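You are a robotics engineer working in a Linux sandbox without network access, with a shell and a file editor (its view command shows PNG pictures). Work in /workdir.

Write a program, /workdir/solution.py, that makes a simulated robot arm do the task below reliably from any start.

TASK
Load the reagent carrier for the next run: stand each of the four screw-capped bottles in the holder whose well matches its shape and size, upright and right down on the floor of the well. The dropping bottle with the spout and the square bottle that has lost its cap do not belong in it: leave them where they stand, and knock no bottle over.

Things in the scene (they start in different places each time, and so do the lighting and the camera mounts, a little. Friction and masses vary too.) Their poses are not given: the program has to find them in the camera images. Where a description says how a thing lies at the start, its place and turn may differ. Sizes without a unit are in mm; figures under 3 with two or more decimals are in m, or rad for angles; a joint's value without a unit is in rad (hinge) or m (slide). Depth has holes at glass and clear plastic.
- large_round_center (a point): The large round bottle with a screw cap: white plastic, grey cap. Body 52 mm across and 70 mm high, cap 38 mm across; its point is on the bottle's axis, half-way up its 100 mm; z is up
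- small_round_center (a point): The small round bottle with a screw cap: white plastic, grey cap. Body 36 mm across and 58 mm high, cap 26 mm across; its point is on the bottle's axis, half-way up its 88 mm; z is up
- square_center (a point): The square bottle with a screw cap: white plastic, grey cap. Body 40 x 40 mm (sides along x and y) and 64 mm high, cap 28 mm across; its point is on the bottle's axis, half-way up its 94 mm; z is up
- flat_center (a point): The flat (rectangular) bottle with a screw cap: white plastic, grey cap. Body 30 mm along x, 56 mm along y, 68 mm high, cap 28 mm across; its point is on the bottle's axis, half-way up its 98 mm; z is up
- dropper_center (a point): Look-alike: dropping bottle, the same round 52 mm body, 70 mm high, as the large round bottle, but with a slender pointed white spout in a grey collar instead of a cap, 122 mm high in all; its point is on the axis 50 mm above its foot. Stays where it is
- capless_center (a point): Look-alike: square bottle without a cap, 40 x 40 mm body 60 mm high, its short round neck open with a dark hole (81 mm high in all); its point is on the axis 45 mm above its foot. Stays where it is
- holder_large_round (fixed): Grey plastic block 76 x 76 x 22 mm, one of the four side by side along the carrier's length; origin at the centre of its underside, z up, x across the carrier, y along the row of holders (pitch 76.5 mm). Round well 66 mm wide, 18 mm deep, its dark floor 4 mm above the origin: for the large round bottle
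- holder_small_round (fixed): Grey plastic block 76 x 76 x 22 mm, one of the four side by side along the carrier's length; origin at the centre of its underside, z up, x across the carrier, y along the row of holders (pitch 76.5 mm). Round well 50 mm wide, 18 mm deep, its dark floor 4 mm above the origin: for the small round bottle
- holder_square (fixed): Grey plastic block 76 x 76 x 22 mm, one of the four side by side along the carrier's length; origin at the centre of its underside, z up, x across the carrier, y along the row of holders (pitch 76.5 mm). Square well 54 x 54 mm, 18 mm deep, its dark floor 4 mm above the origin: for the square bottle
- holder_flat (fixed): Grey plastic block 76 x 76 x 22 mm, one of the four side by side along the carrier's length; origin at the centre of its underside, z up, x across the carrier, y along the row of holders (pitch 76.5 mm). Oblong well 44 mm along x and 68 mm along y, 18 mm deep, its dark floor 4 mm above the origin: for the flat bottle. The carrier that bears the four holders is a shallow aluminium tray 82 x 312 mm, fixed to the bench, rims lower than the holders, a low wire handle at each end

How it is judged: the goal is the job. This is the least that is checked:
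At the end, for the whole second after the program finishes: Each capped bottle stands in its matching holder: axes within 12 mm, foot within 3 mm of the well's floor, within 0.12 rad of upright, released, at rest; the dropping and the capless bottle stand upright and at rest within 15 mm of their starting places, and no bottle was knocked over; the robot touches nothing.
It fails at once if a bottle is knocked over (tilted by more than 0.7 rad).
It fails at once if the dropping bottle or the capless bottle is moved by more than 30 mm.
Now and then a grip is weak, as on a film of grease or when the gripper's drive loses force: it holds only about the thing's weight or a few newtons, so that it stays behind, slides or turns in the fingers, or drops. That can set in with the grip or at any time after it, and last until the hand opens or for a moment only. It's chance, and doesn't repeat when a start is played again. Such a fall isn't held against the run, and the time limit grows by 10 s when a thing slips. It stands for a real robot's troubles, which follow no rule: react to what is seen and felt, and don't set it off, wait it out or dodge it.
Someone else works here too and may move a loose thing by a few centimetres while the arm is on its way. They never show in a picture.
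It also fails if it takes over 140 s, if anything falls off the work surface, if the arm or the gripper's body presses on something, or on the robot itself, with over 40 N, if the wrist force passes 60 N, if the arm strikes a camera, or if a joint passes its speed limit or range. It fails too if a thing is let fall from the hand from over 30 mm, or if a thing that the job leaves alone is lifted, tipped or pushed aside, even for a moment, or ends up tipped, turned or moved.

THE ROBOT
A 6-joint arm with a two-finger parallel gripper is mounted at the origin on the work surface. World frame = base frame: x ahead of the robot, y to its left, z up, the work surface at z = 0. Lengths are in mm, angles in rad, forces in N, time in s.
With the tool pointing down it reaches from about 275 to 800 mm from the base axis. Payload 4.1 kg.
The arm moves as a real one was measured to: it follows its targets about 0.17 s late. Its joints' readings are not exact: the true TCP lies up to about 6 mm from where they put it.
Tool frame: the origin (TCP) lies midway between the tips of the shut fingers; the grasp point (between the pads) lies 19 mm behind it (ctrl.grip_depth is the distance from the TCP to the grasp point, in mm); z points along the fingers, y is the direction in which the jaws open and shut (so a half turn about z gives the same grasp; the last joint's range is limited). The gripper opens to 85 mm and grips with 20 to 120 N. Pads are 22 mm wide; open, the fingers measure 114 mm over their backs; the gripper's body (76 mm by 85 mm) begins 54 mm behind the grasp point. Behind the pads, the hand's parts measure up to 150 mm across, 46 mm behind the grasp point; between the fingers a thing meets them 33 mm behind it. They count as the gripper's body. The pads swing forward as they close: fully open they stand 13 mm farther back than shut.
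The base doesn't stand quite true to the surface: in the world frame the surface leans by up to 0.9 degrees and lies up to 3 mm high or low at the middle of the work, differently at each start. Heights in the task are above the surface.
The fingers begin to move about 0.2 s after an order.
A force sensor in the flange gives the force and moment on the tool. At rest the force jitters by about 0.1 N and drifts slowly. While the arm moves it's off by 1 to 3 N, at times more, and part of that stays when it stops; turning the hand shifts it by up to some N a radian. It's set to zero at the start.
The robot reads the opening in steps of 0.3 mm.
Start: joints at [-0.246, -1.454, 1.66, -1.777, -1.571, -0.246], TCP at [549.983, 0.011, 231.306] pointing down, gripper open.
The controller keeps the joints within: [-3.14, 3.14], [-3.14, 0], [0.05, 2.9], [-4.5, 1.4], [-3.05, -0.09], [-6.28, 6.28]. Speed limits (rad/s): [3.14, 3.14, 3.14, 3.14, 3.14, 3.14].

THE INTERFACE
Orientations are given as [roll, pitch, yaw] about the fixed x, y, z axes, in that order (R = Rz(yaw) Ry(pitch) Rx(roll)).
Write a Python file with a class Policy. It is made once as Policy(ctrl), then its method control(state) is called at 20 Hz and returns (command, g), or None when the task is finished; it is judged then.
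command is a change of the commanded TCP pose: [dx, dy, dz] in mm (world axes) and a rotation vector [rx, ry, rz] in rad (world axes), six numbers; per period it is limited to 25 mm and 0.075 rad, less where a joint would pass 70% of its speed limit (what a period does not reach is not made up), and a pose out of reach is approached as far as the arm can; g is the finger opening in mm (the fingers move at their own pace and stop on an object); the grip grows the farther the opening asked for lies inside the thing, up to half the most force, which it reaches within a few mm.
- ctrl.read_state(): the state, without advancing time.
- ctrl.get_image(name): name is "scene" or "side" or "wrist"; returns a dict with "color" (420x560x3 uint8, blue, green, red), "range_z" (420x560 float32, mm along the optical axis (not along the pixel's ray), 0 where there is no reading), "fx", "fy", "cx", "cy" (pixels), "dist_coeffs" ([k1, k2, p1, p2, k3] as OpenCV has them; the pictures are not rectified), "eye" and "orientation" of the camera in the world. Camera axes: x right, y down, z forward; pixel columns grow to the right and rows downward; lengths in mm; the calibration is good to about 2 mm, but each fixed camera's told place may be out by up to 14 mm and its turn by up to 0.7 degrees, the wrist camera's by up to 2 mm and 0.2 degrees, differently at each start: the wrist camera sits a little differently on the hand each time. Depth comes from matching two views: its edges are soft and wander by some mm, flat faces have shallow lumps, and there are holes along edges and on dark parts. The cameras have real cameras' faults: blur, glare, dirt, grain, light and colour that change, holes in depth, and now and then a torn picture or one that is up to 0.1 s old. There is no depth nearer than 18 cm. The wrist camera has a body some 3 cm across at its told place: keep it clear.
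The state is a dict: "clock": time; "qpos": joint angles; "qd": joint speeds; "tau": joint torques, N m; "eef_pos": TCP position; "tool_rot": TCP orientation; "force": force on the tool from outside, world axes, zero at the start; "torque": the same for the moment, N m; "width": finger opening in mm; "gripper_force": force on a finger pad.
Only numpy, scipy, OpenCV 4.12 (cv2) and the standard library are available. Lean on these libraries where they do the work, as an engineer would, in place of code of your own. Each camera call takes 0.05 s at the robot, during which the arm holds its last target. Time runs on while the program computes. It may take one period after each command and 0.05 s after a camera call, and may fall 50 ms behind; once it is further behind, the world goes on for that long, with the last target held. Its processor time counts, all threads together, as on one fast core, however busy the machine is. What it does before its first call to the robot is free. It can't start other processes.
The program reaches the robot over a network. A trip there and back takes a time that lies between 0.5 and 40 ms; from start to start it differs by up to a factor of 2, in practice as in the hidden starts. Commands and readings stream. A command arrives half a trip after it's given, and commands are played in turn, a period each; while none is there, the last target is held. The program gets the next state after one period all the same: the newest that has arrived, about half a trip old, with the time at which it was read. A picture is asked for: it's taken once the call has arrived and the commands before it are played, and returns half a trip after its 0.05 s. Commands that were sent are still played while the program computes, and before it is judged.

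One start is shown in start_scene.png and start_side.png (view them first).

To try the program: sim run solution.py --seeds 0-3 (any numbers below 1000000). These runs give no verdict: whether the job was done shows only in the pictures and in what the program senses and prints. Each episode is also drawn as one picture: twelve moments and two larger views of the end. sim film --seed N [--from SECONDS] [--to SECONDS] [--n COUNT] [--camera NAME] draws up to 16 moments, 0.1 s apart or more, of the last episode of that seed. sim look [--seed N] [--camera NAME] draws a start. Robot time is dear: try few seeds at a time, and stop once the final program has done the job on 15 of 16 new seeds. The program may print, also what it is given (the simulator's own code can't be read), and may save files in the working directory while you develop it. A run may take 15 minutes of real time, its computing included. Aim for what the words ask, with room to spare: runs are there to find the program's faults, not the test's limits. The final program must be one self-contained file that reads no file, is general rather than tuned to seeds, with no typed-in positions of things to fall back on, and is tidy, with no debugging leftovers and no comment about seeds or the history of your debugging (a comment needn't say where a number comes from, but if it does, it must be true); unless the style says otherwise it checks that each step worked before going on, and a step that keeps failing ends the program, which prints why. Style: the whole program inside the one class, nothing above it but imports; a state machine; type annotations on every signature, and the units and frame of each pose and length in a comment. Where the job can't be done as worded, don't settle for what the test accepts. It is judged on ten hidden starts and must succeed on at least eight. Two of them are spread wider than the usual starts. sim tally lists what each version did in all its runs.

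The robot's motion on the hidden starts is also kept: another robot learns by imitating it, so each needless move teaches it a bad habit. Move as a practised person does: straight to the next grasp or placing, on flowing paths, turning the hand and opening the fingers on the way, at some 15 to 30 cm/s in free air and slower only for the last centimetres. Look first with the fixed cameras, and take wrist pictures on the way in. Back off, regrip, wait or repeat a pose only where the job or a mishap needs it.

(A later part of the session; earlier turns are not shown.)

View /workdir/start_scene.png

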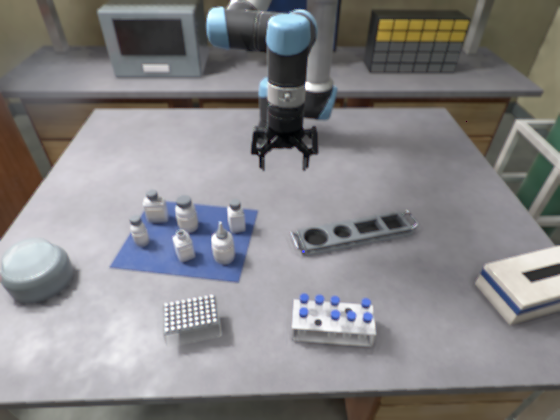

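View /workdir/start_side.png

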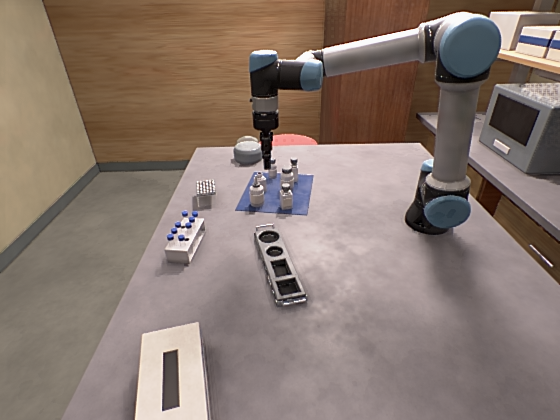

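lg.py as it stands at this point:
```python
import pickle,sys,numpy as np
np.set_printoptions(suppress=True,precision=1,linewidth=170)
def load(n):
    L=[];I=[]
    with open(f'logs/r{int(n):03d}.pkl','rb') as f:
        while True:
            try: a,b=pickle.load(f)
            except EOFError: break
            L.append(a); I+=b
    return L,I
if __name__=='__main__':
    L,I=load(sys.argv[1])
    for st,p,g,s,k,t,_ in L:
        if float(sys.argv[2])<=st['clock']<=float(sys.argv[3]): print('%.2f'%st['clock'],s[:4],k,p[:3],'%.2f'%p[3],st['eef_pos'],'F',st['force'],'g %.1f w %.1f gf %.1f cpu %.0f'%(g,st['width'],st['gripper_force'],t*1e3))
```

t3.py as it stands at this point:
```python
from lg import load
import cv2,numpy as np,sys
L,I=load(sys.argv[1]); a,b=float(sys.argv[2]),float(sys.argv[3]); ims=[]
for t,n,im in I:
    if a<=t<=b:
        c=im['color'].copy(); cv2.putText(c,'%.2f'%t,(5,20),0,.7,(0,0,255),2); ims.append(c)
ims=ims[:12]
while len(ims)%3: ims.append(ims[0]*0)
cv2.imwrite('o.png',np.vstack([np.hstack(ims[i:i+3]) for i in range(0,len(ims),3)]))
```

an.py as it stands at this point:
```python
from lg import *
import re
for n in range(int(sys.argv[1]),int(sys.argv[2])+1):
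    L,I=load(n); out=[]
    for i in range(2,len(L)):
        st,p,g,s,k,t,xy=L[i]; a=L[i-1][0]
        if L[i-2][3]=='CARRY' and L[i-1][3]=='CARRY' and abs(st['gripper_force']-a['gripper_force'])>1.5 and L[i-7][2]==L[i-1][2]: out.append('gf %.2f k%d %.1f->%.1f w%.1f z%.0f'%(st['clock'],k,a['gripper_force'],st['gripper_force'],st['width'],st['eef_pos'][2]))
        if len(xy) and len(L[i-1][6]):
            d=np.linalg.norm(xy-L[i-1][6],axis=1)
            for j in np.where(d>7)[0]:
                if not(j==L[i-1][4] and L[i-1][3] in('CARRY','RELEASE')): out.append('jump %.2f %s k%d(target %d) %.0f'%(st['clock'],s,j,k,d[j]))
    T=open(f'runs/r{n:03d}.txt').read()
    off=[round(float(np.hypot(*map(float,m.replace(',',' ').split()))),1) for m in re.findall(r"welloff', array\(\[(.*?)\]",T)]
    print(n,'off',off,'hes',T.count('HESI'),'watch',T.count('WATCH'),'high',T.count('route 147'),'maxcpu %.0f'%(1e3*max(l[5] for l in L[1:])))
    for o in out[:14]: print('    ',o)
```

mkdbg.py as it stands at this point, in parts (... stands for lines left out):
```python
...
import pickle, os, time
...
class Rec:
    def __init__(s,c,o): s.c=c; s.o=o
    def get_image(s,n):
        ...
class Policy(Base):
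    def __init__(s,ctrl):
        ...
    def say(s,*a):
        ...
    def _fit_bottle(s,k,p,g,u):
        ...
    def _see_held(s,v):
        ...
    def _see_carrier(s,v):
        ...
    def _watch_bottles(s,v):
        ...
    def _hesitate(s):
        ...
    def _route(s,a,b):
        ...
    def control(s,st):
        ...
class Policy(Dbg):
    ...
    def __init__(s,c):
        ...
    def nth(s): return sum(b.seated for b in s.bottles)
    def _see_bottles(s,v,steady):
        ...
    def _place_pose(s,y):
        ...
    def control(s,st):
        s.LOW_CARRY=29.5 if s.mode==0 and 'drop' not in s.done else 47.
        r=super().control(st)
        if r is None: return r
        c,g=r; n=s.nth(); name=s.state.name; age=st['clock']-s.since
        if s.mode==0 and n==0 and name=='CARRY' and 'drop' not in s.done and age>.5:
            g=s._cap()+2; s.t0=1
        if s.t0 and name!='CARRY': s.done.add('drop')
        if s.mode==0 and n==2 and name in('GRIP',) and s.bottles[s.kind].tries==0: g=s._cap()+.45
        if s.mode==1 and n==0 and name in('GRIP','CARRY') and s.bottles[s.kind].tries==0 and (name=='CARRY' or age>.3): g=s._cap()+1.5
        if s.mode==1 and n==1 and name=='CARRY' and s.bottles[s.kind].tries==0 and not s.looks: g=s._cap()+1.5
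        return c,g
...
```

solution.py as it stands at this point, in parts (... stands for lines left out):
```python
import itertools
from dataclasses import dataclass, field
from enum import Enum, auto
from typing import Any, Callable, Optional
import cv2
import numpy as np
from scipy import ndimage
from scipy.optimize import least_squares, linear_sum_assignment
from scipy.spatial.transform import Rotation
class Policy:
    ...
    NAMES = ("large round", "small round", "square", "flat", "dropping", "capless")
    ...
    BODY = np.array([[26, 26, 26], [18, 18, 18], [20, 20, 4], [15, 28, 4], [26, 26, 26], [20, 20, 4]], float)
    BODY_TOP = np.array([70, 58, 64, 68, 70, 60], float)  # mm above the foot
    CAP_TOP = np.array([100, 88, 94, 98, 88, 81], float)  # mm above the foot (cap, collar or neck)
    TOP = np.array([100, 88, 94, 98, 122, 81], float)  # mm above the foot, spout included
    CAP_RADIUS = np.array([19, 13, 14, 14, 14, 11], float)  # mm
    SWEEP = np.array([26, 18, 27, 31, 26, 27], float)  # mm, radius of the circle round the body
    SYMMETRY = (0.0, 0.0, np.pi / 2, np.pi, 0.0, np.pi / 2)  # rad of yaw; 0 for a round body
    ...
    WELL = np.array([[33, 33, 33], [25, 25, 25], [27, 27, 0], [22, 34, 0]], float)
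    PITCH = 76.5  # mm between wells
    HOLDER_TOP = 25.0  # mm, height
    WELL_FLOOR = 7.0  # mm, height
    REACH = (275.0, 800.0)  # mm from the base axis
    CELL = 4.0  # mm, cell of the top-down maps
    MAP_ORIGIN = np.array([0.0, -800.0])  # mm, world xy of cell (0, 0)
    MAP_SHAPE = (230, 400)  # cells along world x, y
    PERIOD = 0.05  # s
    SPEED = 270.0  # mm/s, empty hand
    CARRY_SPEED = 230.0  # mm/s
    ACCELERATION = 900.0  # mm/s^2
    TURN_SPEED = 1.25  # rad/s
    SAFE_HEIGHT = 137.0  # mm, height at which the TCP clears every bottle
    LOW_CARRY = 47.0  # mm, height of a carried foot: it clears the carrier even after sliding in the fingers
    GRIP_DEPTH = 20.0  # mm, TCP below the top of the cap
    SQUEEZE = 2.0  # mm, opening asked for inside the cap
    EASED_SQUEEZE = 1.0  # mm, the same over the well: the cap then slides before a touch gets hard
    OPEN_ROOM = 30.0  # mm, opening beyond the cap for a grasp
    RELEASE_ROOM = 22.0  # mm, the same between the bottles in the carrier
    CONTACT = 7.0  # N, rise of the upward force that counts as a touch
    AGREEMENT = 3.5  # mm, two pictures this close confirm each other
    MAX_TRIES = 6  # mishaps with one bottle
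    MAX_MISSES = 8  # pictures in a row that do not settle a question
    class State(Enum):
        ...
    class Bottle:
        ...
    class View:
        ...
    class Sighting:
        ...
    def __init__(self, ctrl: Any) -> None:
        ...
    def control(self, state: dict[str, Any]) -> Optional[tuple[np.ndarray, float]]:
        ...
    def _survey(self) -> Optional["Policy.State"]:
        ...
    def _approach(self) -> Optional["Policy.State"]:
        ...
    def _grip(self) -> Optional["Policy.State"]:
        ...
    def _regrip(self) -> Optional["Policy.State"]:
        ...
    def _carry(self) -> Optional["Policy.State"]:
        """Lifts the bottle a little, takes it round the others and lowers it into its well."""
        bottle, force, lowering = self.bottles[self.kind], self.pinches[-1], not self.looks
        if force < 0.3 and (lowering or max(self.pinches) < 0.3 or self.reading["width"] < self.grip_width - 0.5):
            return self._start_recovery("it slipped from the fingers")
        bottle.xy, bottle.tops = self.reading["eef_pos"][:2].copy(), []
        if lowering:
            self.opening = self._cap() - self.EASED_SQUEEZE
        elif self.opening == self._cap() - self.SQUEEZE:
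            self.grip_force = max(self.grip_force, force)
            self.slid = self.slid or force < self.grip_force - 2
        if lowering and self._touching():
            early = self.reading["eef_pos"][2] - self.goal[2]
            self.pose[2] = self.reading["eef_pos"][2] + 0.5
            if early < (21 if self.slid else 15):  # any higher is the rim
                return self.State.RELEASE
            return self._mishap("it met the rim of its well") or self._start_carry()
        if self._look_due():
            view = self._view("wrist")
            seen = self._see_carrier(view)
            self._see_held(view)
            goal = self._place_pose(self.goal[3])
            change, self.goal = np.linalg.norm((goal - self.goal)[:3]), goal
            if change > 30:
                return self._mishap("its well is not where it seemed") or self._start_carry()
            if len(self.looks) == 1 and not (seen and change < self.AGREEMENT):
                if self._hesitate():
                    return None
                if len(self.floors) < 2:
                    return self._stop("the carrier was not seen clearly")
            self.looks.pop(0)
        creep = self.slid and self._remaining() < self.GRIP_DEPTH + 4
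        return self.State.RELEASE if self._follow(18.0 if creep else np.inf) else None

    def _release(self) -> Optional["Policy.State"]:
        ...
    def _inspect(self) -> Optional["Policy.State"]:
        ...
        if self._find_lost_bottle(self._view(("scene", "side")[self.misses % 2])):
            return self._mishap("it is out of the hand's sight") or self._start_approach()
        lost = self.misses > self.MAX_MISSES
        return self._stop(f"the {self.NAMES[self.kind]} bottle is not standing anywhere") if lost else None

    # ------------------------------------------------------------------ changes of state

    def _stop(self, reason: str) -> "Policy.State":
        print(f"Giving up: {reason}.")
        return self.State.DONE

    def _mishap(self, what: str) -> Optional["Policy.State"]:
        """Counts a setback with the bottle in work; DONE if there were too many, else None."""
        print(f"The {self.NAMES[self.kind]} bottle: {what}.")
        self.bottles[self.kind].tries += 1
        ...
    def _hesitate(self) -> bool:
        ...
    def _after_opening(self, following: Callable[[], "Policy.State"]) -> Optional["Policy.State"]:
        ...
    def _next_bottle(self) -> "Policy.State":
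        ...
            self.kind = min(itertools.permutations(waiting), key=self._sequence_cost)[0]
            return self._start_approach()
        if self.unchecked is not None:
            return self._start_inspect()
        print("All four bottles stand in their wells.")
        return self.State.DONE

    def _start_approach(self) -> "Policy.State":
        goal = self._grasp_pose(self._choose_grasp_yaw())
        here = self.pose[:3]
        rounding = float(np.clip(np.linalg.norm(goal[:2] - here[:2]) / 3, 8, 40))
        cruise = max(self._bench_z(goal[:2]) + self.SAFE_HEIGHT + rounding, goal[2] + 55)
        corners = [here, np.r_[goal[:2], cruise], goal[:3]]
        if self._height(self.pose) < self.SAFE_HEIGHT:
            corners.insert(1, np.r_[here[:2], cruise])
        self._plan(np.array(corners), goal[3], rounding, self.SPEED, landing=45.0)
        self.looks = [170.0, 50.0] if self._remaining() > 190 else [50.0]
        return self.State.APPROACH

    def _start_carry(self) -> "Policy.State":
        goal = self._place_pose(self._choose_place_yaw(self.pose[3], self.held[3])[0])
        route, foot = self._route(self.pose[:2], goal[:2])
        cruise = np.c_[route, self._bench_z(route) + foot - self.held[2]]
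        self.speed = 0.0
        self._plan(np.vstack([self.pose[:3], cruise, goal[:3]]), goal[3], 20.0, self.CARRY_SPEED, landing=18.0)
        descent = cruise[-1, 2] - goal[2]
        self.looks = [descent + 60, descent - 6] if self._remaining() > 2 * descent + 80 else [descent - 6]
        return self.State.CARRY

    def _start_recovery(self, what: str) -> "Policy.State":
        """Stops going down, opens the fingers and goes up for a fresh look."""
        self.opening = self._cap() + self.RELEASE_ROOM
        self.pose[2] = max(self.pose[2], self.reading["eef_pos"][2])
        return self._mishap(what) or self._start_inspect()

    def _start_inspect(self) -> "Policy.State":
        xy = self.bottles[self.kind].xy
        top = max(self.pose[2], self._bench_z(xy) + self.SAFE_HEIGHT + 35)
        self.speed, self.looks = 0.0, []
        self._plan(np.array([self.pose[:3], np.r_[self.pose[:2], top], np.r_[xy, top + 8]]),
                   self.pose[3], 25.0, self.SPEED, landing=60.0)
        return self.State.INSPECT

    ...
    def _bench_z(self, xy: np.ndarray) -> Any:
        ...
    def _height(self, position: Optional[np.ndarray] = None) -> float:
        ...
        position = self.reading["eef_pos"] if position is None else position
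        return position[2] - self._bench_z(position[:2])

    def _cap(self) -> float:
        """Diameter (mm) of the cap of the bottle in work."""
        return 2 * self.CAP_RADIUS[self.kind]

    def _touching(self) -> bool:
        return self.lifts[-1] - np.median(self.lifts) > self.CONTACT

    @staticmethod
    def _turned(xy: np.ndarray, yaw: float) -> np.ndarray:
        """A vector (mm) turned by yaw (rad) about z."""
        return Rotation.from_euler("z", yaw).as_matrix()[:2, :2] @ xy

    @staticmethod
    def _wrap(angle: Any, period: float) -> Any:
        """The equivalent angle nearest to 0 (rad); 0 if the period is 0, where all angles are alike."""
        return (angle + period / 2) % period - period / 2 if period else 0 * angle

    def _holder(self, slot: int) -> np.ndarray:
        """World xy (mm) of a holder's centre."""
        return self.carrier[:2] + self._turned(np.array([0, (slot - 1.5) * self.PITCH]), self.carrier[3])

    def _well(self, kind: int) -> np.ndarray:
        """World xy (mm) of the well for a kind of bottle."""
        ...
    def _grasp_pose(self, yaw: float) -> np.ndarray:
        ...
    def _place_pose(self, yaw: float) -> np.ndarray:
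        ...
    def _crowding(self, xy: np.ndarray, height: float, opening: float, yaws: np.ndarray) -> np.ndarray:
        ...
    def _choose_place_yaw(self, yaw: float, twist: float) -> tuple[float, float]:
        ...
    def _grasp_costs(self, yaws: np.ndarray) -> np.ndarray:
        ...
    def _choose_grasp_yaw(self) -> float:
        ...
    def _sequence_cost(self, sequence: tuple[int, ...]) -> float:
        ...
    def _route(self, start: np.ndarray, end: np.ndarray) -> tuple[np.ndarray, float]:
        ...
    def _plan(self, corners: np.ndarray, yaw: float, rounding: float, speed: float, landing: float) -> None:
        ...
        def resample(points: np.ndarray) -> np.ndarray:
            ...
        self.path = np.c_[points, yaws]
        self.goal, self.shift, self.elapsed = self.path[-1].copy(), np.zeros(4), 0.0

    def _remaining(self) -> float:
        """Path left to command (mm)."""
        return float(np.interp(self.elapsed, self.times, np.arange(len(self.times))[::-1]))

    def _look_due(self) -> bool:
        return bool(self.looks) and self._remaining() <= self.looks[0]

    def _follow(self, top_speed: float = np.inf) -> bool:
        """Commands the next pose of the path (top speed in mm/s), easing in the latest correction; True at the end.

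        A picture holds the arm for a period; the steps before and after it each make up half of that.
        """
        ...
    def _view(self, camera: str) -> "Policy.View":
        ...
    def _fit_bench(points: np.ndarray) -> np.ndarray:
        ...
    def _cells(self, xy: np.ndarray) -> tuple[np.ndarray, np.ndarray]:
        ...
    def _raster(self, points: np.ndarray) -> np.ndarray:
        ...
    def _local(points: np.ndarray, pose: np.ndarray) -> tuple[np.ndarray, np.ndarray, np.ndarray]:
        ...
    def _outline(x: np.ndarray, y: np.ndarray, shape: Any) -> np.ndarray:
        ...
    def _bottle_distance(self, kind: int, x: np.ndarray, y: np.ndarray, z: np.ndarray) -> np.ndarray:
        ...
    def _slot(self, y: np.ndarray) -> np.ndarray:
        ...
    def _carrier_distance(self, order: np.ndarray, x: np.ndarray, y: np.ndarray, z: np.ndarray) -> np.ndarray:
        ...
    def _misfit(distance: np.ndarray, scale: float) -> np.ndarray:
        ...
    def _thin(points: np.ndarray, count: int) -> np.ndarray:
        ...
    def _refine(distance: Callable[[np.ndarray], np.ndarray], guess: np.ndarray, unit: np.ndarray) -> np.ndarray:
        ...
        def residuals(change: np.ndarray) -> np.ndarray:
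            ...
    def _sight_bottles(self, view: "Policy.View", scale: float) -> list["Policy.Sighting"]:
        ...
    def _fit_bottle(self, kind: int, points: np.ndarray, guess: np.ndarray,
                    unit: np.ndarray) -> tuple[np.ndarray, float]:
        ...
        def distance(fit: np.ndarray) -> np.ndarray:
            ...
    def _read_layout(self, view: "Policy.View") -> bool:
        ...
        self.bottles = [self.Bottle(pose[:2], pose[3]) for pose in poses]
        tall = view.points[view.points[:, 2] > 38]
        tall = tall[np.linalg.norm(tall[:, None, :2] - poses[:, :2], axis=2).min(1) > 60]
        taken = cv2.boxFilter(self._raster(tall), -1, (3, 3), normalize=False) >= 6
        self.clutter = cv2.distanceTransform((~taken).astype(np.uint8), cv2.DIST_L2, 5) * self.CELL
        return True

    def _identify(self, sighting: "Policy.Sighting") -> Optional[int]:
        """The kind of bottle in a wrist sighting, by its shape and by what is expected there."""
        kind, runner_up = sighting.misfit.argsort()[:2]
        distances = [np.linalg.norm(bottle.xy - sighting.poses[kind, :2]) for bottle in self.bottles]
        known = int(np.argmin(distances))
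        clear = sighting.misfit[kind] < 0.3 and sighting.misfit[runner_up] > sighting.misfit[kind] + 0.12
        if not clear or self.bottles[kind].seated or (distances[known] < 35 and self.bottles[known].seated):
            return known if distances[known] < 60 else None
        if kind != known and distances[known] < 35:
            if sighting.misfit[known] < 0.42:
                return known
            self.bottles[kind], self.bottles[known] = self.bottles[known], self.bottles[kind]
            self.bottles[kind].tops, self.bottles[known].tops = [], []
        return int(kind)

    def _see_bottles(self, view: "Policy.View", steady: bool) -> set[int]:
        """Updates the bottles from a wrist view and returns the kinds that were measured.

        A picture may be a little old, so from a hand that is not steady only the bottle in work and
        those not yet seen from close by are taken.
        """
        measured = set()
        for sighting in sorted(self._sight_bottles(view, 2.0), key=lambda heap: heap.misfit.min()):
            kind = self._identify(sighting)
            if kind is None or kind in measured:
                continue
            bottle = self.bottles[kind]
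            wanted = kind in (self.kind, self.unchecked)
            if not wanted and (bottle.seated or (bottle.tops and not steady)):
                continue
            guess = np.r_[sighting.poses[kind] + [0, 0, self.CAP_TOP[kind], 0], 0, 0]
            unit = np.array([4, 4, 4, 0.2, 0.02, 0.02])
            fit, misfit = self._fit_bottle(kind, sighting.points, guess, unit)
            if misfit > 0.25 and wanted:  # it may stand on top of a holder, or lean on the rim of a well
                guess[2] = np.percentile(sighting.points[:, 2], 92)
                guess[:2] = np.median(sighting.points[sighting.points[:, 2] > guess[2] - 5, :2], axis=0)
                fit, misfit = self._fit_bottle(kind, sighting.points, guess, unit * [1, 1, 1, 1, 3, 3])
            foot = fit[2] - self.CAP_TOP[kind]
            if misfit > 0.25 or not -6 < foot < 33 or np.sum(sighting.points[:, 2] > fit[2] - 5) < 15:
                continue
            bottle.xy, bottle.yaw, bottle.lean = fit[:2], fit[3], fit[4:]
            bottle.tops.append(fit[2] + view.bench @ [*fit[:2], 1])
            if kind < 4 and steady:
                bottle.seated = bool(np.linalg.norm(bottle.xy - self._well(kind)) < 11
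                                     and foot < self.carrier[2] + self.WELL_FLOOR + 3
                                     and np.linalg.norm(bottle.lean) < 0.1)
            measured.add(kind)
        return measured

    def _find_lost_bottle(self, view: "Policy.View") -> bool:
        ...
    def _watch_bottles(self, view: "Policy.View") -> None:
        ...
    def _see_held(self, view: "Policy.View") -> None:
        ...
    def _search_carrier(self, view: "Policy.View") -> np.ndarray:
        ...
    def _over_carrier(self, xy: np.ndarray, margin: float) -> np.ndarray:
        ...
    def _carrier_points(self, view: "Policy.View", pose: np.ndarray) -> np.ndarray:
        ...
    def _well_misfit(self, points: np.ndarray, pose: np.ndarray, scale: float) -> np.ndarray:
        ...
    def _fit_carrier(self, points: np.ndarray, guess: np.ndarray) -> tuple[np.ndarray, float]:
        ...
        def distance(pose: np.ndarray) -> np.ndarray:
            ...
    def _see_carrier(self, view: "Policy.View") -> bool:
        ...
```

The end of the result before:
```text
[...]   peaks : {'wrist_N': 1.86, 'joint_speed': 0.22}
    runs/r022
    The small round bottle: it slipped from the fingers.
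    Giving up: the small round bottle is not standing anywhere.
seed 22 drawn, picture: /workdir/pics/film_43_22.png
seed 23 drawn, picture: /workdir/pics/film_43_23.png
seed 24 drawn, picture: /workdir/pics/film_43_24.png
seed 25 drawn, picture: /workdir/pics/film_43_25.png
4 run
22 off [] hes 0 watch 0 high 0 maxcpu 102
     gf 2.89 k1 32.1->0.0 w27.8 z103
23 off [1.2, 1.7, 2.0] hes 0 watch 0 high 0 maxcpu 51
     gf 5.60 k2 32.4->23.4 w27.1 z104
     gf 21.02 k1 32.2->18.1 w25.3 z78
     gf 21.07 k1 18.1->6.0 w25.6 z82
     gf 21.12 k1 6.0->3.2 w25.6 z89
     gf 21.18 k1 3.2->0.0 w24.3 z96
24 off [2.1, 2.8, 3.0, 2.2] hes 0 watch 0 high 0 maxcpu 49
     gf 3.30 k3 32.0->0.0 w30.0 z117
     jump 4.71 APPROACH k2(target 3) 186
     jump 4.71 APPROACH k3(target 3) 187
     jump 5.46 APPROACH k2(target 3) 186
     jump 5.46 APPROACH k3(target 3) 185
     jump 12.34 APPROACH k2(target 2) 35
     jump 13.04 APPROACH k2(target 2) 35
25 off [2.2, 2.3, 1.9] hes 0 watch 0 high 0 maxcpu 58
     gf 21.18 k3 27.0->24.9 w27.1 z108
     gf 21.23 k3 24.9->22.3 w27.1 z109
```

```bash
cd /workdir; cat runs/r022.txt; head -24 runs/r024.txt; sed -n '/APPROACH 1/,$p' runs/r023.txt | head -30; python3 lg.py 25 20.6 23; python3 t3.py 24 3.5 5.6; cp o.png o2.png
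```

View /workdir/pics/film_43_25.png

View /workdir/o2.png

```text
0.0    carrier True [ 532.48 -230.18    0.09    0.2 ] [2 1 0 3] [array([14.46, 14.25, 14.04, 13.83])]
0.0    fit 0 526 [415.65 208.17 101.17  -0.06  -0.01   0.02] 0.12 tops [] 
0.0 APPROACH 1 [505.84  98.12  75.37  -0.  ] w 85.5 gf 0.0 F [0. 0. 0.]
0.68    fit 1 264 [505.62  98.1   89.4   -0.06   0.     0.01] 0.11 tops [95.37] 
1.13    fit 1 373 [505.22  98.09  89.4   -0.06  -0.01  -0.01] 0.09 tops [95.37 95.3 ] 
1.59 GRIP 1 [505.35  98.22  75.3   -0.  ] w 55.8 gf 0.0 F [-1.08  0.92  1.3 ]
2.09    route 29.5 368 388
2.09 CARRY 1 [ 540.06 -267.67   82.55   -0.  ] w 24.6 gf 31.5 F [-0.57 -0.11  3.24]
2.99 INSPECT 1 [539.2   19.85 186.1   -0.  ] w 28.1 gf 0.0 F [-0.48 -0.53  0.71]
3.84    carrier True [ 532.41 -230.12    0.23    0.2 ] [2 1 0 3] [array([14.16, 14.05, 13.94, 13.83])]
3.94    carrier True [ 532.52 -230.05    0.22    0.2 ] [2 1 0 3] [array([14.21, 14.09, 13.96, 13.83])]
4.05    carrier True [ 532.51 -230.01    0.15    0.2 ] [2 1 0 3] [array([14.12, 14.  , 13.88, 13.75])]
4.21    carrier True [ 532.78 -230.01    0.19    0.2 ] [2 1 0 3] [array([14.24, 14.1 , 13.96, 13.82])]
4.37    carrier True [ 532.72 -230.09    0.18    0.2 ] [2 1 0 3] [array([14.32, 14.17, 14.02, 13.87])]
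4.52    carrier True [ 532.65 -230.05    0.18    0.2 ] [2 1 0 3] [array([14.23, 14.09, 13.94, 13.8 ])]
4.67    carrier True [ 532.78 -229.99    0.16    0.2 ] [2 1 0 3] [array([14.2 , 14.07, 13.93, 13.79])]
4.83    carrier True [ 532.68 -230.07    0.15    0.2 ] [2 1 0 3] [array([14.24, 14.1 , 13.95, 13.81])]
4.99    carrier True [ 532.67 -229.87    0.23    0.2 ] [2 1 0 3] [array([14.21, 14.08, 13.95, 13.82])]
0.0    carrier True [ 566.87 -188.16    0.04   -0.2 ] [3 2 0 1] [array([19.85, 19.28, 18.71, 18.14])]
0.0    fit 0 524 [631.12  85.39 101.49   0.06   0.    -0.  ] 0.11 tops [] 
0.0 APPROACH 3 [665.5  199.55  88.11   0.  ] w 85.5 gf 0.0 F [0. 0. 0.]
1.09    fit 3 418 [665.61 200.01  99.39   0.71   0.    -0.01] 0.11 tops [108.11] 
1.59    fit 3 630 [665.71 200.69  99.44   0.72   0.01  -0.01] 0.12 tops [108.11 108.73] 
2.0 GRIP 3 [665.61 200.79  88.73   0.  ] w 58.0 gf 0.0 F [-0.5   0.31 -0.51]
2.5    route 29.5 516 556
2.5 CARRY 3 [ 544.06 -300.62   98.15   -0.92] w 26.8 gf 31.5 F [0.08 0.4  2.1 ]
3.4 INSPECT 3 [704.36 128.93 190.36  -0.18] w 30.0 gf 0.0 F [-0.11  0.72 -0.37]
4.25    carrier True [ 566.77 -187.19   -0.12   -0.2 ] [3 2 0 1] [array([20.31, 19.71, 19.11, 18.5 ])]
4.25    fit 3 481 [705.8  126.12  99.7    0.59   0.01  -0.01] 0.12 tops [] 
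4.25 APPROACH 3 [705.7  126.21  90.33  -0.18] w 49.9 gf 0.0 F [-0.14 -0.13 -0.45]
4.71    fit 3 612 [705.19 125.77  99.71   0.62  -0.    -0.02] 0.11 tops [110.33] 
4.71 APPROACH 3 [523.36  87.92  86.74  -0.18] w 58.0 gf 0.0 F [-0.38  0.07  1.66]
5.46    fit 3 444 [704.48 125.6   99.69   0.61  -0.01  -0.01] 0.13 tops [] 
5.46 APPROACH 3 [704.54 125.71  90.2   -0.18] w 58.0 gf 0.0 F [ 1.56 -0.06 -0.63]
5.72    fit 3 523 [704.74 126.62  99.54   0.6   -0.01  -0.  ] 0.12 tops [110.2] 
6.22    fit 3 568 [705.74 126.68  99.56   0.61   0.01   0.  ] 0.12 tops [110.2  109.93] 
6.67 GRIP 3 [705.62 126.68  90.09  -0.18] w 58.0 gf 0.0 F [-0.35 -0.95  0.71]
7.17    route 47.0 456 465
7.17 CARRY 3 [ 544.14 -299.69   98.38   -0.99] w 26.8 gf 31.2 F [ 0.41 -0.89  1.05]
9.32    carrier True [ 567.28 -188.88    0.2    -0.2 ] [3 2 0 1] [array([19.61, 18.99, 18.36, 17.74])]
9.32    fit 3 285 [ 600.38 -215.2   145.49   -0.07   -0.01   -0.  ] 0.02 tops [] 
9.32    held [  0.     0.   -78.     0.79] [  0.78   0.95 -78.     0.78]
18.12 APPROACH 1 [482.18 -94.44  72.96  -0.56] w 59.9 gf 0.0 F [-1.21  0.67 -0.71]
19.32    fit 1 415 [483.36 -92.4   89.01   0.06  -0.    -0.02] 0.1 tops [92.96 93.16 92.92] 
19.88    fit 1 389 [483.35 -93.13  88.94   0.04  -0.01  -0.  ] 0.09 tops [93.16 92.92 94.24] 
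20.27 GRIP 1 [483.44 -93.11  73.58  -0.56] w 55.8 gf 0.0 F [-1.07  1.22  0.5 ]
20.77    route 47.0 262 266
20.77 CARRY 1 [520.85 166.15  78.5   -0.56] w 24.6 gf 31.8 F [-0.35  0.75  3.24]
21.23 INSPECT 1 [483.51 -92.86 185.16  -0.56] w 24.0 gf 0.0 F [-0.64  1.21  0.52]
21.82    carrier True [500.37 197.98   0.27   0.23] [3 1 0 2] [array([9.91, 8.92, 7.92, 6.92])]
21.82    fit 1 316 [483.91 -91.37  89.03  -0.02  -0.     0.02] 0.1 tops [] 
21.82 APPROACH 1 [483.93 -91.53  73.87  -0.56] w 48.0 gf 0.0 F [ 0.15  0.6  -0.07]
22.28    fit 1 386 [483.63 -92.28  88.97  -0.18  -0.    -0.  ] 0.11 tops [93.87] 
22.73 GRIP 1 [483.65 -92.28  73.72  -0.56] w 55.8 gf 0.0 F [-0.51  0.48  0.03]
23.23    route 47.0 254 259
23.23 CARRY 1 [509.2  160.76  78.5   -0.56] w 24.6 gf 31.7 F [-1.03  0.85  3.03]
24.53    carrier True [500.24 198.97   0.02   0.24] [3 1 0 2] [array([10.34,  9.58,  8.82,  8.06])]
24.53    fit 1 141 [480.3   73.06 135.27  -0.18  -0.01   0.  ] 0.03 tops [] 
24.53    held [  0.     0.   -68.     0.38] [  1.18   0.12 -68.     0.38]
24.89    carrier True [500.23 199.58   0.03   0.24] [3 1 0 2] [array([10.4 ,  9.87,  9.33,  8.8 ])]
24.89    fit 1 154 [502.16 145.86 133.25  -0.18  -0.01  -0.  ] 0.04 tops [] 
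24.89    held [  1.18   0.12 -68.     0.38] [  1.06   0.44 -68.     0.38]
25.44 RELEASE 1 [508.03 162.57  77.88  -0.56] w 25.0 gf 20.6 F [-0.93  1.73 -0.76]
25.74 APPROACH 3 [ 590.41 -110.72   83.44   -0.56] w 30.9 gf 0.0 F [-0.29  0.94  0.51]
26.29    carrier True [500.55 199.63  -0.02   0.24] [3 1 0 2] [array([10.53, 10.03,  9.54,  9.04])]
26.29    fit 1 487 [507.79 162.42  94.7   -0.14  -0.01   0.01] 0.09 tops [] ('welloff', array([-1.68, -0.02]))
27.14    fit 3 627 [ 590.89 -108.98   98.63    0.05    0.01    0.02] 0.12 tops [103.09 103.95 103.44] 
27.69    fit 3 661 [ 591.33 -110.69   98.72    0.07    0.     -0.01] 0.11 tops [103.95 103.44 104.09] 
28.1 GRIP 3 [ 591.32 -110.6    83.58   -0.56] w 58.0 gf 0.0 F [-0.85  0.99  0.86]
28.6    route 47.0 209 209
28.6 CARRY 3 [527.3   88.04  88.7   -0.4 ] w 26.8 gf 32.3 F [-0.35  0.44  2.04]
29.65    carrier True [500.5  198.86  -0.04   0.24] [3 1 0 2] [array([10.14,  9.27,  8.4 ,  7.53])]
20.63 CARR 3 [565.3 193.2 128.3] 1.71 [581.  161.6 132.2] F [ 1.2 -2.5 -1.6] g 26.0 w 26.8 gf 33.6 cpu 1
20.68 CARR 3 [564.1 195.5 120.5] 1.71 [576.6 170.8 132.1] F [ 1.3 -2.2 -0.9] g 26.0 w 26.8 gf 33.6 cpu 0
20.73 CARR 3 [563.5 195.5 113.7] 1.71 [572.8 178.8 131.3] F [ 1.4 -1.8 -0.1] g 26.0 w 26.8 gf 33.6 cpu 20
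20.83 CARR 3 [563.3 195.4 110. ] 1.71 [567.3 189.5 125.9] F [ 1.4 -2.8 -1.2] g 27.0 w 26.8 gf 33.6 cpu 0
20.88 CARR 3 [563.3 195.4 106.8] 1.71 [565.9 192.1 122.6] F [ 0.9 -2.4 -1.2] g 27.0 w 26.8 gf 33.6 cpu 0
20.93 CARR 3 [563.2 195.4 104. ] 1.71 [564.9 193.6 118.6] F [ 2.  -2.8 -1.8] g 27.0 w 26.8 gf 33.6 cpu 0
20.98 CARR 3 [563.2 195.4 101.7] 1.71 [564.2 194.5 114.7] F [ 2.2 -3.4 -1.6] g 27.0 w 26.8 gf 33.6 cpu 0
21.03 CARR 3 [563.2 195.4  99.6] 1.71 [563.7 194.9 111. ] F [ 2.3 -1.8 -1.8] g 27.0 w 26.8 gf 33.6 cpu 0
21.08 CARR 3 [563.2 195.4 110. ] 1.71 [564.5 195.1 109.5] F [-9.1 -8.3 45.2] g 27.0 w 27.1 gf 25.3 cpu 0
21.13 CARR 3 [563.2 195.4 112.2] 1.71 [565.2 195.1 108.4] F [-10.2  -6.8  53.5] g 27.0 w 27.1 gf 27.0 cpu 1
21.18 CARR 3 [563.2 195.4 116.5] 1.71 [565.1 195.2 108.3] F [-4.4 -6.  33.8] g 27.0 w 27.1 gf 24.9 cpu 0
21.23 CARR 3 [562.5 195.6 123. ] 1.71 [564.4 195.3 108.9] F [ 3.7 -3.3  2.5] g 27.0 w 27.1 gf 22.3 cpu 0
21.28 CARR 3 [560.5 196.2 128.1] 1.71 [563.4 195.3 110. ] F [ 1.5 -3.5 -3.9] g 27.0 w 27.1 gf 22.0 cpu 0
21.33 CARR 3 [557.4 197.1 129.8] 1.71 [562.9 195.3 113. ] F [ 1.3 -2.6 -3.9] g 27.0 w 27.1 gf 22.0 cpu 0
21.38 CARR 3 [554.3 198.  127.8] 1.71 [562.4 195.5 117.4] F [ 2.1 -2.6 -2.2] g 27.0 w 27.1 gf 22.0 cpu 0
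21.43 CARR 3 [552.  198.7 120.2] 1.71 [561.4 195.9 121.7] F [ 1.6 -2.9 -1.4] g 27.0 w 27.1 gf 22.0 cpu 0
21.48 CARR 3 [552.6 199.4 113.5] 1.71 [559.6 196.5 124.7] F [ 2.6 -2.6 -0.4] g 27.0 w 27.1 gf 22.0 cpu 20
21.59 CARR 3 [553.  199.6 109.9] 1.71 [554.9 197.9 123.3] F [ 1.4 -2.  -1.9] g 27.0 w 27.1 gf 22.0 cpu 0
21.64 CARR 3 [553.2 199.7 106.7] 1.71 [553.8 198.4 121. ] F [ 1.5 -3.1 -1. ] g 27.0 w 27.1 gf 22.0 cpu 0
21.69 CARR 3 [553.2 199.8 104. ] 1.71 [553.3 198.8 117.7] F [ 1.9 -2.8 -1.3] g 27.0 w 27.1 gf 22.0 cpu 1
21.74 CARR 3 [553.3 199.8 101.6] 1.71 [553.1 199.2 114.1] F [ 1.2 -2.5 -2. ] g 27.0 w 27.1 gf 22.0 cpu 0
21.79 CARR 3 [553.3 199.8  99.6] 1.71 [553.1 199.4 110.7] F [ 2.  -2.6 -1.7] g 27.0 w 27.1 gf 22.0 cpu 0
21.84 CARR 3 [553.3 199.8  97.8] 1.71 [553.1 199.6 107.6] F [ 2.1 -2.3 -1.8] g 27.0 w 27.1 gf 22.0 cpu 0
21.89 CARR 3 [553.3 199.8  96.3] 1.71 [553.1 199.6 104.8] F [ 2.  -2.4 -1.4] g 27.0 w 27.1 gf 22.0 cpu 0
21.94 CARR 3 [553.3 199.8  95. ] 1.71 [553.1 199.7 102.4] F [ 1.2 -3.  -1.6] g 27.0 w 27.1 gf 22.0 cpu 0
21.99 CARR 3 [553.3 199.8  93.9] 1.71 [553.2 199.7 100.3] F [ 2.1 -2.4 -1.6] g 27.0 w 27.1 gf 22.0 cpu 0
22.04 RELE 3 [553.3 199.8  93.1] 1.71 [553.1 199.8  98.4] F [ 2.3 -2.6 -1.1] g 27.0 w 27.1 gf 22.0 cpu 1
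22.09 RELE 3 [553.3 199.8  93.1] 1.71 [553.1 199.8  96.8] F [ 2.6 -3.2 -1.3] g 50.0 w 27.1 gf 22.0 cpu 0
22.14 RELE 3 [553.3 199.8  93.1] 1.71 [553.1 199.8  95.5] F [ 2.1 -1.7 -1. ] g 50.0 w 27.1 gf 22.0 cpu 0
22.19 RELE 3 [553.3 199.8  93.1] 1.71 [553.1 199.8  94.4] F [ 2.2 -1.5 -0.8] g 50.0 w 27.1 gf 22.0 cpu 0
22.24 RELE 3 [553.3 199.8  93.1] 1.71 [553.1 199.8  93.8] F [ 2.3 -1.9 -0.8] g 50.0 w 27.1 gf 22.0 cpu 0
22.29 RELE 3 [553.3 199.8  93.1] 1.71 [553.1 199.8  93.4] F [ 2.5 -2.2 -1.3] g 50.0 w 27.1 gf 22.0 cpu 0
22.34 APPR 2 [553.3 199.8  93.1] 1.71 [553.2 199.8  93.2] F [ 2.5 -2.1  0.6] g 50.0 w 33.1 gf 0.1 cpu 6
22.39 APPR 2 [553.3 199.8  95.2] 1.71 [553.2 199.8  93.2] F [ 2.3 -1.9  0.3] g 50.0 w 40.2 gf 0.0 cpu 0
22.44 APPR 2 [553.3 199.8  99.6] 1.71 [553.3 199.8  93.1] F [ 2.2 -1.8  0.3] g 50.0 w 47.7 gf 0.0 cpu 0
22.49 APPR 2 [553.3 199.8 106.2] 1.71 [553.2 199.8  93.4] F [ 2.4 -2.1 -0.1] g 50.0 w 49.9 gf 0.0 cpu 0
22.54 APPR 2 [553.3 199.8 115.1] 1.71 [553.1 199.8  94.7] F [ 2.2 -2.7 -0.7] g 50.0 w 49.9 gf 0.0 cpu 0
22.59 APPR 2 [553.3 199.8 126.2] 1.71 [553.1 199.8  97.4] F [ 1.4 -2.  -1.3] g 50.0 w 49.9 gf 0.0 cpu 0
22.64 APPR 2 [553.3 199.8 139.4] 1.71 [553.1 199.8 101.9] F [ 1.2 -2.3 -1.9] g 50.0 w 49.9 gf 0.0 cpu 0
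22.69 APPR 2 [553.3 199.5 152.3] 1.71 [553.1 199.8 108.5] F [ 1.6 -2.7 -0.8] g 50.0 w 49.9 gf 0.0 cpu 0
22.74 APPR 2 [553.2 198.  163.1] 1.71 [553.2 199.8 117.1] F [ 1.9 -2.6 -1.5] g 50.0 w 49.9 gf 0.0 cpu 0
22.79 APPR 2 [553.1 194.6 170.9] 1.71 [553.4 199.7 127.5] F [ 1.8 -2.  -1.4] g 50.0 w 49.9 gf 0.0 cpu 0
22.84 APPR 2 [552.9 189.1 175.7] 1.71 [553.6 199.4 138.7] F [ 1.4 -1.6 -0.6] g 50.0 w 49.9 gf 0.0 cpu 0
22.89 APPR 2 [552.5 175.  179.2] 1.71 [553.7 198.4 149.5] F [ 1.9 -2.8  0.6] g 58.0 w 49.9 gf 0.0 cpu 29
22.99 APPR 2 [552.1 162.5 179.7] 1.71 [553.7 193.6 165.9] F [ 2.1 -1.6  1.3] g 58.0 w 49.9 gf 0.0 cpu 0
```

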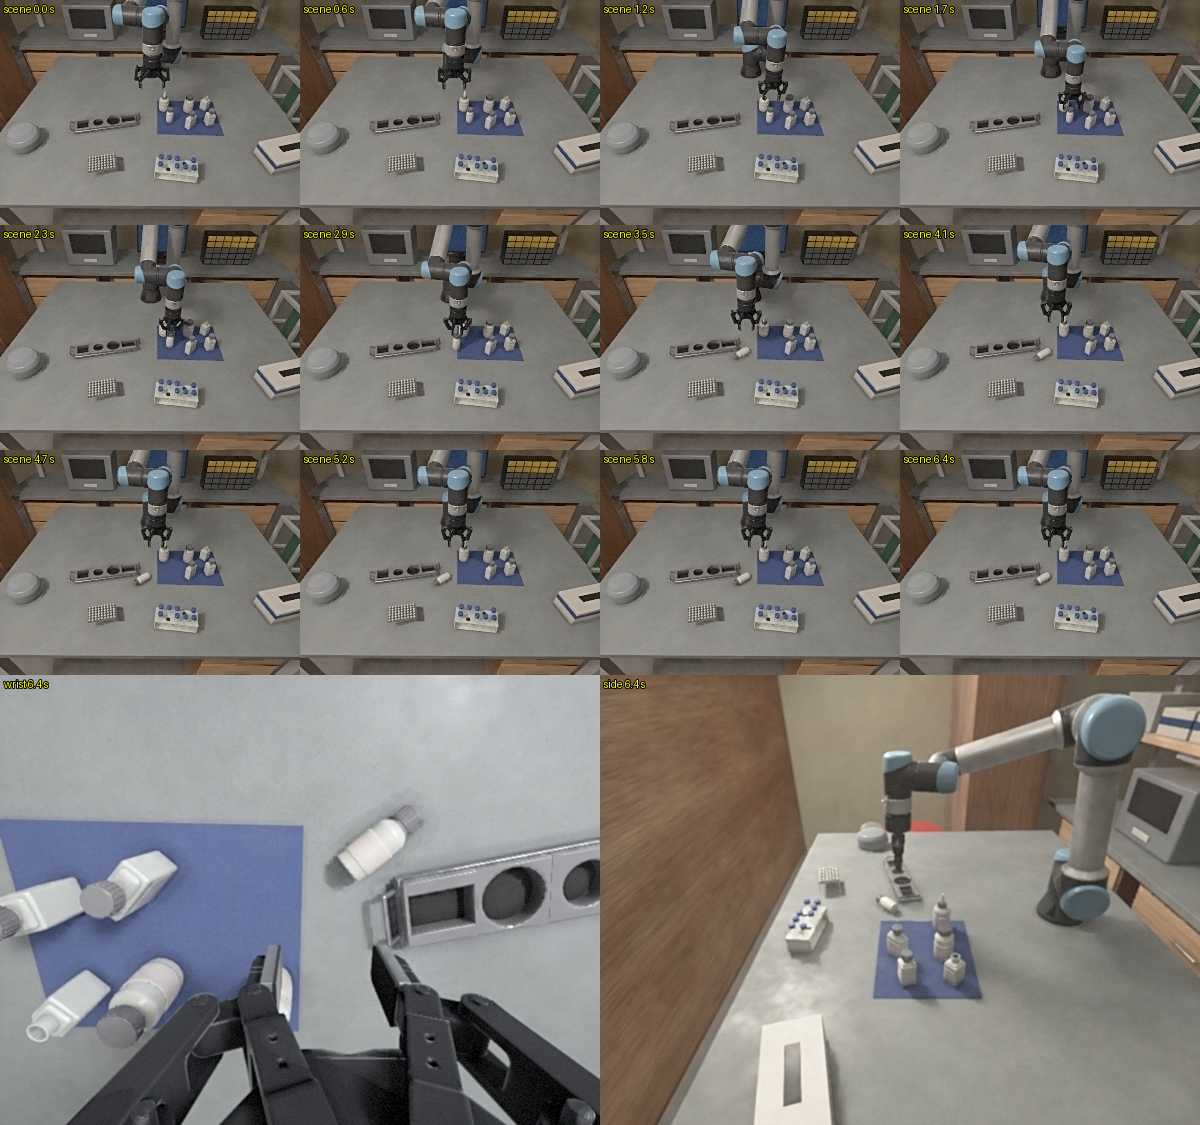

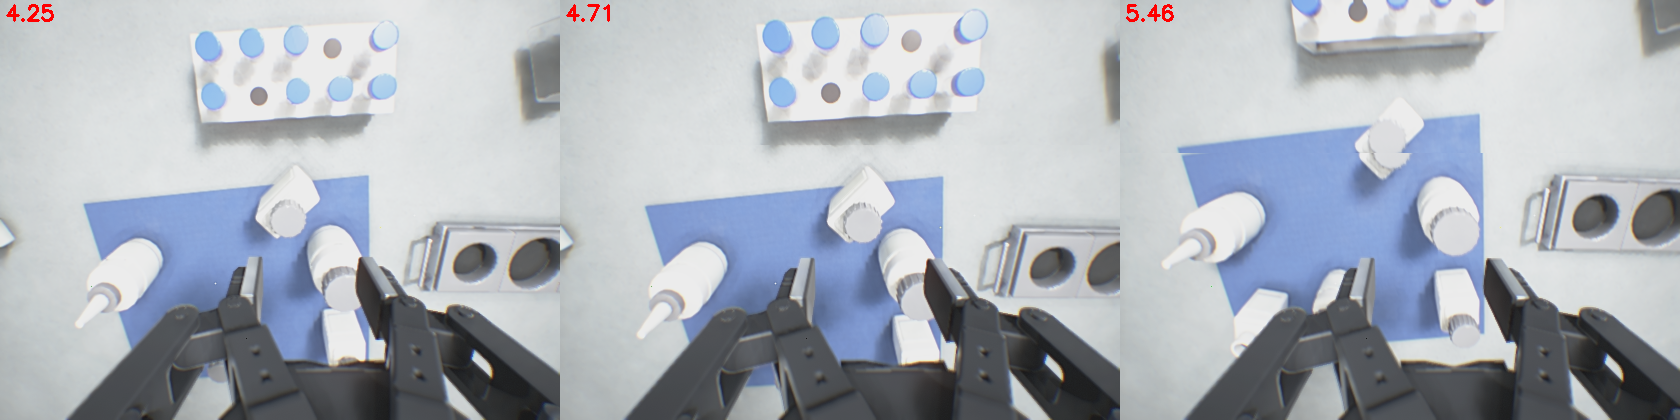

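```bash
cd /workdir; cat > t4.py <<'E'
from lg import *
from solution import Policy
class C:
    def get_image(s,n): return s.im
rows=[]
for n in list(range(2,22))+[23,25]:
    L,I=load(n); c=C(); p=Policy(c); c.im=I[0][2]; p._read_layout(p._view('scene'))
    for t,name,im in I:
        if name!='wrist': continue
        i=[k for k,l in enumerate(L) if l[0]['clock']==t][0]; xy=L[i][6]; c.im=im
        for s in p._sight_bottles(p._view('wrist'),2.):
            k,r=s.misfit.argsort()[:2]; d=np.linalg.norm(xy-s.poses[k,:2],axis=1); j=d.argmin()
            if L[i][3]=='CARRY': continue
            top=np.sum(s.points[:,2]>s.poses[k,2]+p.CAP_TOP[k]-5)
            rows.append((n,t,k,j,d[j],s.misfit[k],s.misfit[r]-s.misfit[k],s.misfit[j],len(s.points),top))
R=np.array(rows); np.set_printoptions(precision=2)
ok=(R[:,2]==R[:,3])&(R[:,4]<35); print(len(R),ok.sum())
print(R[~ok&(R[:,5]<.36)])
print(np.percentile(R[ok][:,[5,6,9]],[2,10,25,50,90,98],axis=0))
E
OMP_NUM_THREADS=1 python3 t4.py
```

```text
1141 1063
[[  2.    27.59   3.     4.    12.9    0.28   0.05   0.53 327.     0.  ]
 [  3.     0.63   3.     4.     9.05   0.35   0.02   0.53 443.     0.  ]
 [  3.    26.68   3.     2.    42.06   0.15   0.04   0.19  60.     0.  ]
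 [  4.    20.73   3.     0.    10.93   0.32   0.06   0.55 322.     0.  ]
 [  6.    14.3    3.     4.    13.     0.21   0.02   0.38  73.     0.  ]
 [  7.     1.43   3.     4.    16.63   0.23   0.08   0.31  93.     0.  ]
 [  7.    15.57   3.     4.    10.49   0.34   0.05   0.4  305.     0.  ]
 [  7.    16.17   1.     0.    11.61   0.34   0.03   0.71 479.     0.  ]
 [  7.    20.43   4.     0.     2.6    0.28   0.03   0.3  704.     0.  ]
 [  8.     0.     2.     3.     8.04   0.17   0.12   0.29 128.     0.  ]
 [  8.     1.37   4.     0.     2.99   0.28   0.     0.28 267.     2.  ]
 [  8.     1.97   2.     3.    10.04   0.19   0.05   0.24 282.     4.  ]
 [  8.     1.97   3.     5.    12.17   0.23   0.13   0.36 383.     0.  ]
 [  8.    15.75   2.     3.     9.53   0.33   0.03   0.36 417.     0.  ]
 [  8.    15.75   3.     5.    10.8    0.18   0.26   0.51 390.     0.  ]
 [  9.     1.91   3.     4.     9.77   0.33   0.05   0.52 264.     0.  ]
 [  9.     9.73   3.     4.    11.74   0.22   0.09   0.51 181.     0.  ]
 [ 10.    21.52   2.     3.    11.91   0.24   0.22   0.46 405.     0.  ]
 [ 11.     1.02   5.     2.     6.74   0.33   0.02   0.37 339.     0.  ]
 [ 11.     6.24   5.     2.     2.51   0.13   0.     0.13 304.     0.  ]
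 [ 11.     9.94   1.     4.     9.05   0.35   0.02   0.7  391.     0.  ]
 [ 11.    24.36   2.     3.     8.19   0.14   0.07   0.21 142.     0.  ]
 [ 12.     1.16   2.     3.     8.63   0.21   0.01   0.22 622.     0.  ]
 [ 12.    25.88   2.     0.     6.37   0.36   0.06   0.62 789.     0.  ]
 [ 13.     0.     1.     5.     4.76   0.33   0.07   0.41 216.     0.  ]
 [ 13.    22.52   2.     3.    10.     0.24   0.02   0.26 377.     0.  ]
 [ 14.     0.     4.     0.     1.82   0.18   0.01   0.2  506.     0.  ]
 [ 14.    19.07   3.     1.    35.83   0.15   0.16   0.4  119.     0.  ]
 [ 15.    28.77   2.     3.    10.55   0.15   0.05   0.2  250.     0.  ]
 [ 16.    27.06   2.     3.    11.37   0.28   0.01   0.29 599.     0.  ]
 [ 17.    16.51   2.     3.    10.5    0.22   0.     0.22 296.     0.  ]
 [ 17.    20.68   1.     4.     9.22   0.33   0.05   0.67 259.     0.  ]
 [ 18.     1.51   3.     0.    13.53   0.23   0.01   0.24  68.     0.  ]
 [ 18.     8.82   5.     2.     2.12   0.25   0.01   0.27 361.     0.  ]
 [ 19.    10.07   3.     4.    13.38   0.25   0.     0.49 177.     0.  ]
 [ 19.    14.48   3.     0.    13.11   0.35   0.09   0.47 268.     0.  ]
 [ 20.    12.3    3.     0.    12.46   0.3    0.14   0.61 273.     0.  ]
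 [ 21.     0.     5.     2.     1.3    0.18   0.03   0.21 308.     0.  ]
 [ 21.     1.13   5.     2.     1.8    0.18   0.02   0.2  700.     0.  ]
 [ 21.    28.01   5.     2.     1.67   0.2    0.     0.2  261.     0.  ]
 [ 25.     0.88   3.     4.    11.55   0.2    0.11   0.6  144.     0.  ]
 [ 25.     2.68   3.     4.    11.13   0.2    0.07   0.59 126.     0.  ]
 [ 25.    10.4    2.     3.    12.42   0.14   0.16   0.38 267.     0.  ]
 [ 25.    22.89   3.     0.    10.46   0.36   0.06   0.49 404.     0.  ]]
[[  0.1    0.03   0.  ]
 [  0.11   0.14   7.  ]
 [  0.12   0.23  57.  ]
 [  0.14   0.29 165.  ]
 [  0.19   0.38 322.  ]
 [  0.26   0.42 525.52]]
```

```bash
cd /workdir; cat > p4.py <<'EOF'
s=open('solution.py').read()
def R(a,b):
    global s
    assert s.count(a)==1,a
    s=s.replace(a,b)
R('''sighting: "Policy.Sighting") -> Optional[int]:
        """The kind of bottle in a wrist sighting, by its shape and by what is expected there."""''','''sighting: "Policy.Sighting", taken: set[int]) -> Optional[int]:
        """The kind in a wrist sighting: by its shape if that shows whole, else the kind expected there.

        Two bottles that the fixed camera mixed up trade labels; kinds in taken are settled already.
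        """''')
R('''        clear = sighting.misfit[kind] < 0.3 and sighting.misfit[runner_up] > sighting.misfit[kind] + 0.12
        if not clear or self.bottles[kind].seated or (distances[known] < 35 and self.bottles[known].seated):
            return known if distances[known] < 60 else None
        if kind != known and distances[known] < 35:
            if sighting.misfit[known] < 0.42:
                return known
''','''        clear = (self._shows_top(sighting.points, sighting.poses[kind, 2] + self.CAP_TOP[kind])
                 and sighting.misfit[kind] < min(0.3, sighting.misfit[runner_up] - 0.12))
        if not clear or kind in taken or self.bottles[kind].seated:
            return known if distances[known] < 60 else None
        if kind != known and distances[known] < 35:
            if known in taken or self.bottles[known].seated or sighting.misfit[known] < 0.35:
                return known
''')
R("self._identify(sighting)","self._identify(sighting, measured)")
R("np.sum(sighting.points[:, 2] > fit[2] - 5) < 15","not self._shows_top(sighting.points, fit[2])")
R('''    def _identify(''','''    @staticmethod
    def _shows_top(points: np.ndarray, top: float) -> bool:
        """Whether enough points [world x, world y, height] reach the height of a cap's top (mm)."""
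        return bool(np.sum(points[:, 2] > top - 5) >= 20)

    def _identify(''')
R("EASED_SQUEEZE = 1.0","EASED_SQUEEZE = 0.6")
R('''        if lowering:
            self.opening = self._cap() - self.EASED_SQUEEZE
        elif self.opening == self._cap() - self.SQUEEZE:
            self.grip_force = max(self.grip_force, force)
            self.slid = self.slid or force < self.grip_force - 2
''','''        self._feel_grip()
        if lowering:
            self.opening = self._cap() - self.EASED_SQUEEZE
''')
R('''    def _touching(self) -> bool:
''','''    def _feel_grip(self) -> None:
        """Notes a slide of the cap: the pad force falls, or, once the grip is eased, it fails or rebounds."""
        force = self.pinches[-1]
        self.grip_force = max(self.grip_force, force)
        if self.opening > self._cap() - self.SQUEEZE:
            self.slid |= force < 0.3 * self.grip_force or force > min(self.pinches) + 2
        else:
            self.slid |= force < self.grip_force - 2

    def _touching(self) -> bool:
        """Whether the upward force on the tool has just risen."""
''')
R('''    def _look_due(self) -> bool:
''','''    def _look_due(self) -> bool:
        """Whether the path has reached the place of the next wrist picture."""
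''')
R('''    def _stop(self, reason: str) -> "Policy.State":
''','''    def _stop(self, reason: str) -> "Policy.State":
        """Ends the program and says why."""
''')
R('''    def _start_approach(self) -> "Policy.State":
''','''    def _start_approach(self) -> "Policy.State":
        """Plans the way up, over the bottles and down to the cap."""
''')
R('''    def _start_carry(self) -> "Policy.State":
''','''    def _start_carry(self) -> "Policy.State":
        """Plans the lift, the way to the well and the descent into it."""
''')
R('''    def _start_inspect(self) -> "Policy.State":
''','''    def _start_inspect(self) -> "Policy.State":
        """Plans the way up to a viewpoint over the bottle in work."""
''')
open('solution.py','w').write(s)
EOF
python3 p4.py; sed -i 's/g=s._cap()+.45/g=s._cap()+.05/' mkdbg.py; python3 mkdbg.py; sim run inj.py --seeds 26-29 | grep -v -E "printed:|drawn" | sed 's/(forces.*limit)//'; python3 an.py 26 29; grep -E "RELEASE|HESI" runs/r02[6-9].txt
```

```text
seed 26: ran (6.52 s, 0.17 s of it while the program computed)
  peaks : {'wrist_N': 1.64, 'joint_speed': 0.18}
    runs/r026
    The small round bottle: it slipped from the fingers.
    Giving up: the small round bottle is not standing anywhere.
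seed 27: ran (30.73 s, 0.16 s of it while the program computed)
  peaks : {'wrist_N': 27.68, 'joint_speed': 0.26}
    runs/r027
    The flat bottle: it slipped from the fingers.
    The square bottle: it slipped from the fingers.
    All four bottles stand in their wells.
seed 28: ran (32.21 s, 0.17 s of it while the program computed)
  peaks : {'wrist_N': 25.86, 'joint_speed': 0.35}
    runs/r029
    The large round bottle: it slipped from the fingers.
    The small round bottle: it slipped from the fingers.
    The square bottle: it met the rim of its well.
    The flat bottle: it slipped from the fingers.
    All four bottles stand in their wells.
seed 29: ran (32.23 s, 0.16 s of it while the program computed)
  peaks : {'wrist_N': 5.28, 'joint_speed': 0.26}
    runs/r028
    The flat bottle: it slipped from the fingers.
    The large round bottle: things are not where they were.
    The large round bottle: things are not where they were.
    The small round bottle: the fingers did not take hold of the cap.
    All four bottles stand in their wells.
4 run
26 off [] hes 0 watch 0 high 0 maxcpu 106
     gf 3.03 k1 31.6->0.0 w27.8 z102
27 off [2.2, 2.6] hes 0 watch 0 high 0 maxcpu 53
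28 off [1.2, 3.8, 3.3, 1.9] hes 0 watch 0 high 0 maxcpu 52
     gf 2.58 k3 32.3->0.0 w30.0 z114
     jump 3.52 APPROACH k3(target 3) 26
     jump 9.50 APPROACH k0(target 0) 35
     jump 10.00 APPROACH k0(target 0) 34
29 off [2.3, 3.3, 1.9] hes 0 watch 0 high 0 maxcpu 61
     gf 19.72 k2 13.9->12.2 w27.5 z103
     gf 24.71 k3 33.3->12.4 w27.5 z93
     gf 24.76 k3 12.4->4.2 w27.8 z97
     gf 24.81 k3 4.2->2.3 w27.8 z103
     gf 24.86 k3 2.3->0.0 w26.8 z110
runs/r027.txt:9.13 RELEASE 3 [568.86 331.48  94.94  -0.04] w 27.5 gf 11.9 F [-1.17  0.7  -0.78]
runs/r027.txt:21.52 RELEASE 0 [548.05 178.3   94.75   0.12] w 36.8 gf 39.6 F [-11.98   1.97  37.91]
runs/r027.txt:28.33 RELEASE 1 [521.52 105.35  81.83   0.64] w 25.6 gf 11.6 F [ 0.14  2.48 -1.17]
runs/r028.txt:7.49 RELEASE 3 [ 452.76 -345.81   97.17   -1.15] w 27.5 gf 11.3 F [ 0.65 -7.1  -1.19]
runs/r028.txt:14.17 RELEASE 0 [ 458.45 -267.05   97.64   -1.15] w 37.4 gf 11.7 F [ 0.76 -7.27 -1.62]
runs/r028.txt:23.1 RELEASE 1 [ 465.56 -191.49   84.4    -1.15] w 25.6 gf 11.0 F [ 0.25 -6.62  0.05]
runs/r028.txt:29.82 RELEASE 2 [ 471.57 -116.56   89.37   -0.69] w 27.5 gf 11.5 F [ 1.33 -4.47 -1.33]
runs/r029.txt:7.23 RELEASE 0 [502.   -43.09  94.45   0.17] w 37.4 gf 12.2 F [ 0.07  0.6  -1.13]
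runs/r029.txt:20.57 RELEASE 2 [ 574.04 -260.91   89.19    0.15] w 27.5 gf 12.2 F [ 0.22  0.02 -0.87]
runs/r029.txt:29.8 RELEASE 3 [ 549.74 -189.66   92.94   -0.48] w 27.5 gf 11.7 F [-0.55 -0.08 -0.89]
```

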